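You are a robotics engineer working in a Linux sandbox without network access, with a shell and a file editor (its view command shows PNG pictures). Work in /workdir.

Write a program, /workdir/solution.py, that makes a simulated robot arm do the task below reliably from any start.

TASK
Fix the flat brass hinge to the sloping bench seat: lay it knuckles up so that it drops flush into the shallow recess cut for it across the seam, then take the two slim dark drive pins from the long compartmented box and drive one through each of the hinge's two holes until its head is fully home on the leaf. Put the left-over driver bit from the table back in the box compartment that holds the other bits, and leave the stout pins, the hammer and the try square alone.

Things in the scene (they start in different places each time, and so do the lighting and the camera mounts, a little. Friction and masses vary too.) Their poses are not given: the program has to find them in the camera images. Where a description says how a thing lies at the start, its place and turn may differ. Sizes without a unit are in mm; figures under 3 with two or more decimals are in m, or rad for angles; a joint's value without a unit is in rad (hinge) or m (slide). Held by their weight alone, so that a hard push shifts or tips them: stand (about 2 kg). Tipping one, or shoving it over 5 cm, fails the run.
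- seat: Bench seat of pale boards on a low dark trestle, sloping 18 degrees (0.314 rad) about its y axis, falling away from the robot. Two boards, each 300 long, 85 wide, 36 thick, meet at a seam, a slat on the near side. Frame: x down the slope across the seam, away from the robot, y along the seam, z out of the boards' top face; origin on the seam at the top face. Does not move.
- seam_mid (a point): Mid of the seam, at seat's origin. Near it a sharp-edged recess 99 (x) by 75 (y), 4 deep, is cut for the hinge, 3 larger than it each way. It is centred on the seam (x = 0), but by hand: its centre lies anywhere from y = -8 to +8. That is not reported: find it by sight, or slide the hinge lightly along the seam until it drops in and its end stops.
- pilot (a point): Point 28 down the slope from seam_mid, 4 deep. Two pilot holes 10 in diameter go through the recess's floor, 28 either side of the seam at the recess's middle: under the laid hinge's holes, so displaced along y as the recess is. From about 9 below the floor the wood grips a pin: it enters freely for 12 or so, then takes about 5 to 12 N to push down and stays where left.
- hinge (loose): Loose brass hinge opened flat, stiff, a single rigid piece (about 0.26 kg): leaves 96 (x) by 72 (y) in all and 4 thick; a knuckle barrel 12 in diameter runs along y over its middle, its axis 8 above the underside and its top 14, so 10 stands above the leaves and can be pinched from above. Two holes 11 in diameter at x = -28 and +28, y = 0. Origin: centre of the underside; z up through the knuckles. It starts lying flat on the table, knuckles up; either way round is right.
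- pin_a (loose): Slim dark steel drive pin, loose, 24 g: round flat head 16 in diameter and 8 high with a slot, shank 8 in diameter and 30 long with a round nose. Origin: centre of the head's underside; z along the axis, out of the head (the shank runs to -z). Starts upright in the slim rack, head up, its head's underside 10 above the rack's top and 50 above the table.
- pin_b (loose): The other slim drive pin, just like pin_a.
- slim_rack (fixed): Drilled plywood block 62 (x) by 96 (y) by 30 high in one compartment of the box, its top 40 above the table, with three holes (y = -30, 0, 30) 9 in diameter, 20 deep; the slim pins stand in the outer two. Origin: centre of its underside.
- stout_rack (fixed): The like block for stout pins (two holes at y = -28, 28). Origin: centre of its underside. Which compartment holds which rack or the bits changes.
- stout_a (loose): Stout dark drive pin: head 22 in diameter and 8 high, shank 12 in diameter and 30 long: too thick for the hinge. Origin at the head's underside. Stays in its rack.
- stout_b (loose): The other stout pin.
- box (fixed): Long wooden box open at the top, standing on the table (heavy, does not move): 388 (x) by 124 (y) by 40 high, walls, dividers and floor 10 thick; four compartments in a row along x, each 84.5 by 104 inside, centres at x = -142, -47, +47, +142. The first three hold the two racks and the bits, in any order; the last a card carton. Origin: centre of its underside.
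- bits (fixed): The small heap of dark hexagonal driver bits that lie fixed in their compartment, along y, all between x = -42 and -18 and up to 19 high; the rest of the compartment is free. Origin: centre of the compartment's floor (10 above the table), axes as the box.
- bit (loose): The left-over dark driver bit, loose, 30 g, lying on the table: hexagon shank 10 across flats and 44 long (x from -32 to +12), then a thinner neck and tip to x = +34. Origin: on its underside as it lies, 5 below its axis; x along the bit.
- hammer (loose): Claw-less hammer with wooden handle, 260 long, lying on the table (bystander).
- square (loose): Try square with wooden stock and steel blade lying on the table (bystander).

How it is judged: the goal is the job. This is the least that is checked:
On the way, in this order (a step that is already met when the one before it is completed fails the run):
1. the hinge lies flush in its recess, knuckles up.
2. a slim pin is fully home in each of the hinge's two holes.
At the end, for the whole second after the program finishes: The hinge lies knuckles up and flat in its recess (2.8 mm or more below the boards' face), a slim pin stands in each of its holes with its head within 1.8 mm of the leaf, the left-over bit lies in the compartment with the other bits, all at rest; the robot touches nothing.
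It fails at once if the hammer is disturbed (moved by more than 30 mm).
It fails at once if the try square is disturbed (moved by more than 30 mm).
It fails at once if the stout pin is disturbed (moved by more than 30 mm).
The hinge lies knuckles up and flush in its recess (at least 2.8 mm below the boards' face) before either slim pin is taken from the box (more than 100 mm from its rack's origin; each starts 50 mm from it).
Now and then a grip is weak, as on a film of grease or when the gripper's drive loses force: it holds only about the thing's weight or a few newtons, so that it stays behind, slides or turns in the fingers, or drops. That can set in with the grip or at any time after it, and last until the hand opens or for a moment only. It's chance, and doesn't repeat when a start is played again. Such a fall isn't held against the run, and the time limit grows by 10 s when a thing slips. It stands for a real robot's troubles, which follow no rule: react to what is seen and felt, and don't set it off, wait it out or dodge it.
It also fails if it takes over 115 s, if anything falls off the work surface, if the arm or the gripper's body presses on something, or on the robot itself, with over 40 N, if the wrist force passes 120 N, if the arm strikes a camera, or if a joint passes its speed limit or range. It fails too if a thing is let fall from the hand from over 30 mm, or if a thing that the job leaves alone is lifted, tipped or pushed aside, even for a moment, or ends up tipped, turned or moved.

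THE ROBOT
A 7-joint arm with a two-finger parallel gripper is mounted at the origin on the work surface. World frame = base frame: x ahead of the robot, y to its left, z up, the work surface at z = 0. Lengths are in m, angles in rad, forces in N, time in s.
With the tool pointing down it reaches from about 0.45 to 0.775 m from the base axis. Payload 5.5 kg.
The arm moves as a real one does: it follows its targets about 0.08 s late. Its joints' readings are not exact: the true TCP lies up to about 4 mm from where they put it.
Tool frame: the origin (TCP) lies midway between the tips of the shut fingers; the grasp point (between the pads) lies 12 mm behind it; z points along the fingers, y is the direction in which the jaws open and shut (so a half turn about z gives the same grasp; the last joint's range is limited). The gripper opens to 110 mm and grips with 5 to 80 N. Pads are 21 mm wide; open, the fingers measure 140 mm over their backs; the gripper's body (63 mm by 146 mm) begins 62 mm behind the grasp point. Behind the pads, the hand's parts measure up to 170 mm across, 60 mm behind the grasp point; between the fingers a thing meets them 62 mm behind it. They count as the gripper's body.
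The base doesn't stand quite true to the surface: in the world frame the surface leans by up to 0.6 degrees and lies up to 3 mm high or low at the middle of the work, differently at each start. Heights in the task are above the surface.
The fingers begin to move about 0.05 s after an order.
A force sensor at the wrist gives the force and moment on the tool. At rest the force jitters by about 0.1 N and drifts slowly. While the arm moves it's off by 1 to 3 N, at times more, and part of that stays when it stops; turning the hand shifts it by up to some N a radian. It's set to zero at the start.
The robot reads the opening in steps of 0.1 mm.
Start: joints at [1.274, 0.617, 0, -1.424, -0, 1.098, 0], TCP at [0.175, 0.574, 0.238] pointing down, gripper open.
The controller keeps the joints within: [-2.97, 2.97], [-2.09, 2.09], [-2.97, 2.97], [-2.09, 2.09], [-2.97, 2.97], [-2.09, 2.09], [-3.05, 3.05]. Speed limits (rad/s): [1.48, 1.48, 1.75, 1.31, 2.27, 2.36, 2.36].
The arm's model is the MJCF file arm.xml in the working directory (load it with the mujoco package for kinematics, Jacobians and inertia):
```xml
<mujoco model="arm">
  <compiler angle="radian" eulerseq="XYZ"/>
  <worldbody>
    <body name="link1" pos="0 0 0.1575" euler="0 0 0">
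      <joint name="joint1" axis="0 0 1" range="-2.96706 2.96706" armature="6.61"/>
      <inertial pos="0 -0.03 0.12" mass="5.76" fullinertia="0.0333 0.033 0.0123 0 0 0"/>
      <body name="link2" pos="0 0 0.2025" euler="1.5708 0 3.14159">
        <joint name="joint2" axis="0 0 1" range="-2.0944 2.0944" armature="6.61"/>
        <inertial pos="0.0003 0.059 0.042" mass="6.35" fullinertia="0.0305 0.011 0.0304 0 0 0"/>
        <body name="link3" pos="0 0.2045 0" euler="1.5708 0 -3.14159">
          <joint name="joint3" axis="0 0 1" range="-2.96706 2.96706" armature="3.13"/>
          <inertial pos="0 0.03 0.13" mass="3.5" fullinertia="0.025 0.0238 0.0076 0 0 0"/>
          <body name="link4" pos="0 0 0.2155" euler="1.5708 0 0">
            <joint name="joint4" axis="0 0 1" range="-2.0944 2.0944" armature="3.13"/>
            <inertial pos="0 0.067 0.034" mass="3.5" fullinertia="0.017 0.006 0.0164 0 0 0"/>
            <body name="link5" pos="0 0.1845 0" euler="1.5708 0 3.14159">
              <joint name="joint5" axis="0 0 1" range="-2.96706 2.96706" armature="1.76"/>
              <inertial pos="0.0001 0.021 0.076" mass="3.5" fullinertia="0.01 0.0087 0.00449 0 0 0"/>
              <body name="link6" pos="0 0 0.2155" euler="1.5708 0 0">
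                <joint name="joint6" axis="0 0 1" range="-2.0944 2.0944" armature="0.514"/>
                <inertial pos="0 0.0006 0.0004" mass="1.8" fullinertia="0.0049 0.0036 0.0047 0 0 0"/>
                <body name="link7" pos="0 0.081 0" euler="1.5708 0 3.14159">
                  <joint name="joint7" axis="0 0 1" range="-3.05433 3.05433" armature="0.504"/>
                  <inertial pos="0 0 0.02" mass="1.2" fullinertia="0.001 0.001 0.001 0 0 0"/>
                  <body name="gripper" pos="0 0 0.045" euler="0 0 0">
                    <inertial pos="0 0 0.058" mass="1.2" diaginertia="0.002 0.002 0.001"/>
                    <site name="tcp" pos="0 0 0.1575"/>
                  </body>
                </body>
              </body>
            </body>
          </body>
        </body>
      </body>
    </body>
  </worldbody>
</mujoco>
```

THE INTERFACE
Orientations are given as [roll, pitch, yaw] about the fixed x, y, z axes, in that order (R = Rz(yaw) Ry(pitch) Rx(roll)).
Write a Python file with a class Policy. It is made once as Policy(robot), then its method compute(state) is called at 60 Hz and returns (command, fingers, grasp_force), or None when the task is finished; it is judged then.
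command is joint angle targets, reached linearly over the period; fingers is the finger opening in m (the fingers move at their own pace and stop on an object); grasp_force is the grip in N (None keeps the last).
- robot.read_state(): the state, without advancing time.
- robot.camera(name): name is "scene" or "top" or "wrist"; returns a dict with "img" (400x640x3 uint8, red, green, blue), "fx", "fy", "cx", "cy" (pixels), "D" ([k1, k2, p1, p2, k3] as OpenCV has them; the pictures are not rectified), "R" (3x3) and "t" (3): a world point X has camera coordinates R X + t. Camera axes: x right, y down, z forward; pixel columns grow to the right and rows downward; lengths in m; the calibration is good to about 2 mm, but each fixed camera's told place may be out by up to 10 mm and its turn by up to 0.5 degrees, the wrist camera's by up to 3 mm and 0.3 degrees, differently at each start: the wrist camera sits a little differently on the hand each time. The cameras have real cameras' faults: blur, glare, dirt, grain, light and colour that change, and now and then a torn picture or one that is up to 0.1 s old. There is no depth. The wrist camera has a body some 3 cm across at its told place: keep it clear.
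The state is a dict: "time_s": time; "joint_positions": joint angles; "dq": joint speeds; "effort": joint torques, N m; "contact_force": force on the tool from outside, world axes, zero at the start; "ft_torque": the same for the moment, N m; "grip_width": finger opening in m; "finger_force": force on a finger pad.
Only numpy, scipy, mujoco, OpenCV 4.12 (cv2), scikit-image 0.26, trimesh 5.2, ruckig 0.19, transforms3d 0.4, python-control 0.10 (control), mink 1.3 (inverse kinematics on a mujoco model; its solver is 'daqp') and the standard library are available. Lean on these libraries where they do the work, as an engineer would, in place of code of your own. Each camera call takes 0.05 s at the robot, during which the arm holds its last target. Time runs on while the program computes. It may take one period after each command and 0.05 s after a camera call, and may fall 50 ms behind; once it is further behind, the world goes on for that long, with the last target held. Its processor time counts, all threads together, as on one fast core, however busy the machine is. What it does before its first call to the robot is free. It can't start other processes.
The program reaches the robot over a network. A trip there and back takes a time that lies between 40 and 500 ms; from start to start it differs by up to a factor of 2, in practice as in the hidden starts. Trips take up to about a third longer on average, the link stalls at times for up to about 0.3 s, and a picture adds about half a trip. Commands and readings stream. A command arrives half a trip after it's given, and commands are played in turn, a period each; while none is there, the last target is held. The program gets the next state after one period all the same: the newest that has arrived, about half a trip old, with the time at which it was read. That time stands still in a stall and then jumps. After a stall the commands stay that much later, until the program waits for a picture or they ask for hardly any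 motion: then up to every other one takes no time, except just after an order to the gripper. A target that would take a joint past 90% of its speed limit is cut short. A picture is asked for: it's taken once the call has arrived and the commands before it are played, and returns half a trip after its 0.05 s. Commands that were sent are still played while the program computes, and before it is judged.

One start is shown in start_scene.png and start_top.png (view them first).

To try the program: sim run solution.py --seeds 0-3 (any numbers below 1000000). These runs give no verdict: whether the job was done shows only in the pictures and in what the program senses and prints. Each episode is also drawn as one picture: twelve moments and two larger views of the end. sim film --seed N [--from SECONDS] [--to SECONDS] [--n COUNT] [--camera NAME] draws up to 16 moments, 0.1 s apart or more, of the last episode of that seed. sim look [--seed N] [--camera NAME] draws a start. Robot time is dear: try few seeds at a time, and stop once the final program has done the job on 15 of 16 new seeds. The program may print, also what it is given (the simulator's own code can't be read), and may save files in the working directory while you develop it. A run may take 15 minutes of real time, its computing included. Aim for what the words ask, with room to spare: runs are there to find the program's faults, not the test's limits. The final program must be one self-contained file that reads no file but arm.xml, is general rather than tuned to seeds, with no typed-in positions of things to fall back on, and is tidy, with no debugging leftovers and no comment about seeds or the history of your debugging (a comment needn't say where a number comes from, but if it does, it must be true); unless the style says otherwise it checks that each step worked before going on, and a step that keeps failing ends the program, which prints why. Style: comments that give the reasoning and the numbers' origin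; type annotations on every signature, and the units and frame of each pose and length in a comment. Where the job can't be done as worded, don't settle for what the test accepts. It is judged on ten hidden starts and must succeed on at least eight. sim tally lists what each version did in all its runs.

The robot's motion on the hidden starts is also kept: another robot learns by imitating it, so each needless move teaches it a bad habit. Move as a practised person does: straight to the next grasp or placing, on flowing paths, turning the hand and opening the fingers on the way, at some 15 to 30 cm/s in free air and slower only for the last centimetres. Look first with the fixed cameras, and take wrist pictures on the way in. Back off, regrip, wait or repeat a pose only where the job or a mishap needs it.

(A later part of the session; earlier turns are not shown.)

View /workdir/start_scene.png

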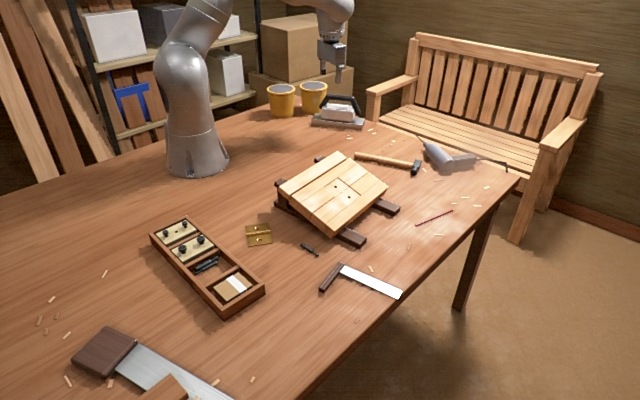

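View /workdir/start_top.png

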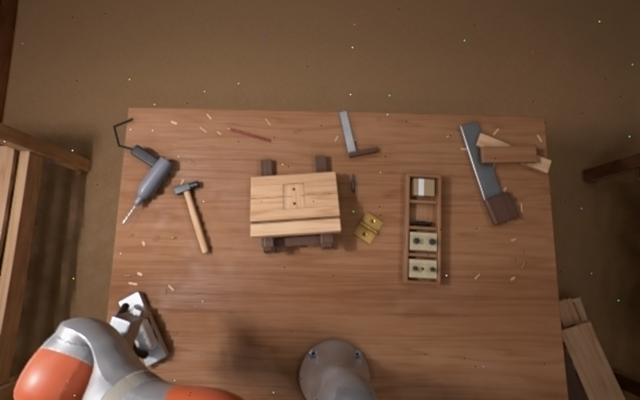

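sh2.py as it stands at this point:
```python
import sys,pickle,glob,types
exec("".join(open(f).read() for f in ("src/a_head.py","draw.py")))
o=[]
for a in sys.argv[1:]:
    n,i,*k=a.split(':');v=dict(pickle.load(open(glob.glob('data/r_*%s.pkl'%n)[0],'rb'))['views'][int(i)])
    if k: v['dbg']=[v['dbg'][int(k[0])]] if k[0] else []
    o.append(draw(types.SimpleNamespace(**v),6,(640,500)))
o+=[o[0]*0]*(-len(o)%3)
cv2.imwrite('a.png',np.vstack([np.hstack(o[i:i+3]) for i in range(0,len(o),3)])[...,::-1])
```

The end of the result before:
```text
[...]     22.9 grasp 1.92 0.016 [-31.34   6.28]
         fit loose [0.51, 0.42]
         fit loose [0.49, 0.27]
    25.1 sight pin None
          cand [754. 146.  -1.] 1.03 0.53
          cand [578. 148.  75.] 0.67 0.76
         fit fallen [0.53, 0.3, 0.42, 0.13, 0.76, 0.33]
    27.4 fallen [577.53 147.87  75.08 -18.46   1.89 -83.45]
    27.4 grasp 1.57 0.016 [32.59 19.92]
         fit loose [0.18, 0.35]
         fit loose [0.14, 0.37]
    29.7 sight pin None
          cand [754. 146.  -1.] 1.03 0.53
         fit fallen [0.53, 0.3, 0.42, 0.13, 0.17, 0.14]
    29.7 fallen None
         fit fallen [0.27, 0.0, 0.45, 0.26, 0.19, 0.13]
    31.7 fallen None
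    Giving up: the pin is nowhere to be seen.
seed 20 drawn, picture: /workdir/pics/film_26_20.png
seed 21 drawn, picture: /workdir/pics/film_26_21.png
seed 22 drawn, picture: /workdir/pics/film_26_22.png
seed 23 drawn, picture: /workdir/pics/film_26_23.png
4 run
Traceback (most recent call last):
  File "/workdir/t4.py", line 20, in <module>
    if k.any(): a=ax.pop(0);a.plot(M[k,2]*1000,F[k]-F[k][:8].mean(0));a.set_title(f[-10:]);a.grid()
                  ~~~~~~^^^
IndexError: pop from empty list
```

```bash
cd /workdir; cat > raw.py <<'E'
import sys,pickle,glob,cv2,numpy as np
o=[]
for a in sys.argv[1:]:
    n,ii=a.split(':');V=pickle.load(open(glob.glob('data/r_*%s.pkl'%n)[0],'rb'))['views']
    for i in ii.split(','):
        im=V[int(i)]['shot']['img'].copy();cv2.putText(im,n+':'+i,(5,20),0,.6,(0,255,0),2);o.append(im)
o+=[o[0]*0]*(-len(o)%3)
cv2.imwrite('a.png',np.vstack([np.hstack(o[i:i+3]) for i in range(0,len(o),3)])[...,::-1])
E
python raw.py 211558:3,4,5 212235:6,9,10,14,18,-1 212080:5,7,10,13 211728:2,3
```

View /workdir/a.png

```bash
cd /workdir; sim film --seed 23 --from 17.3 --to 19.5 --n 12; sim film --seed 21 --from 25.6 --to 27 --n 12
```

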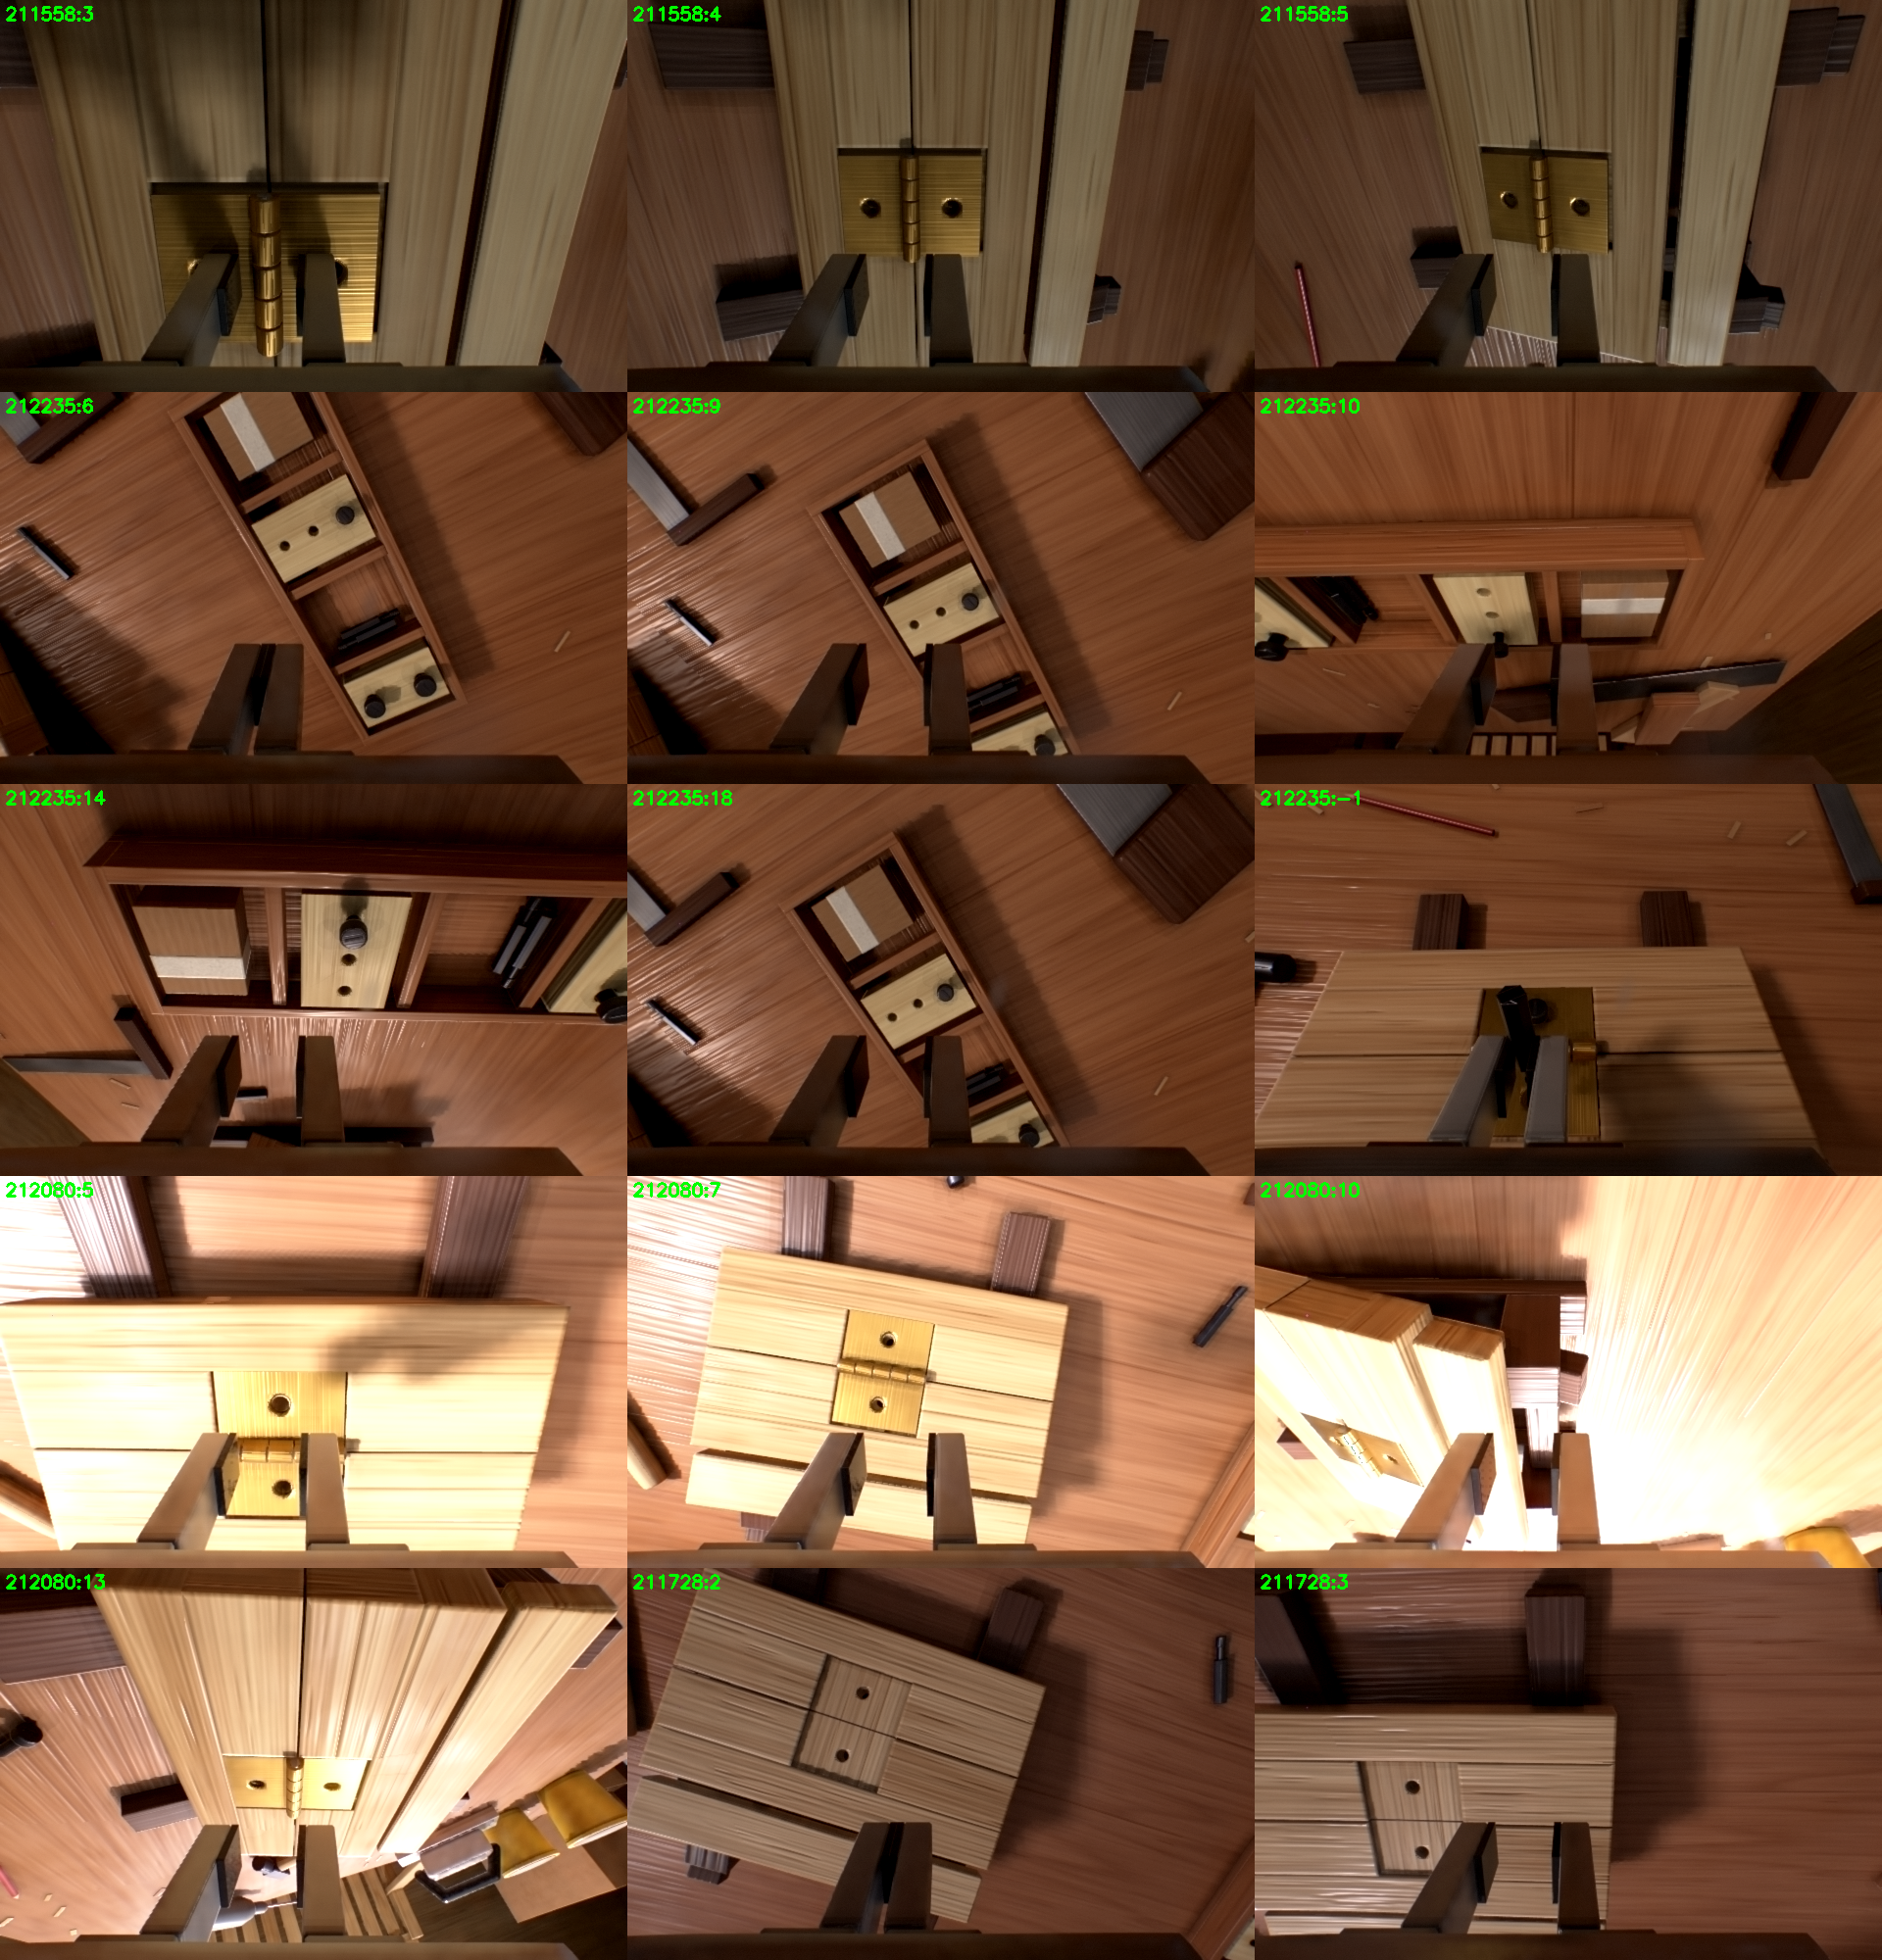

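```text
picture: /workdir/pics/part_0_23.png
picture: /workdir/pics/part_1_21.png
```

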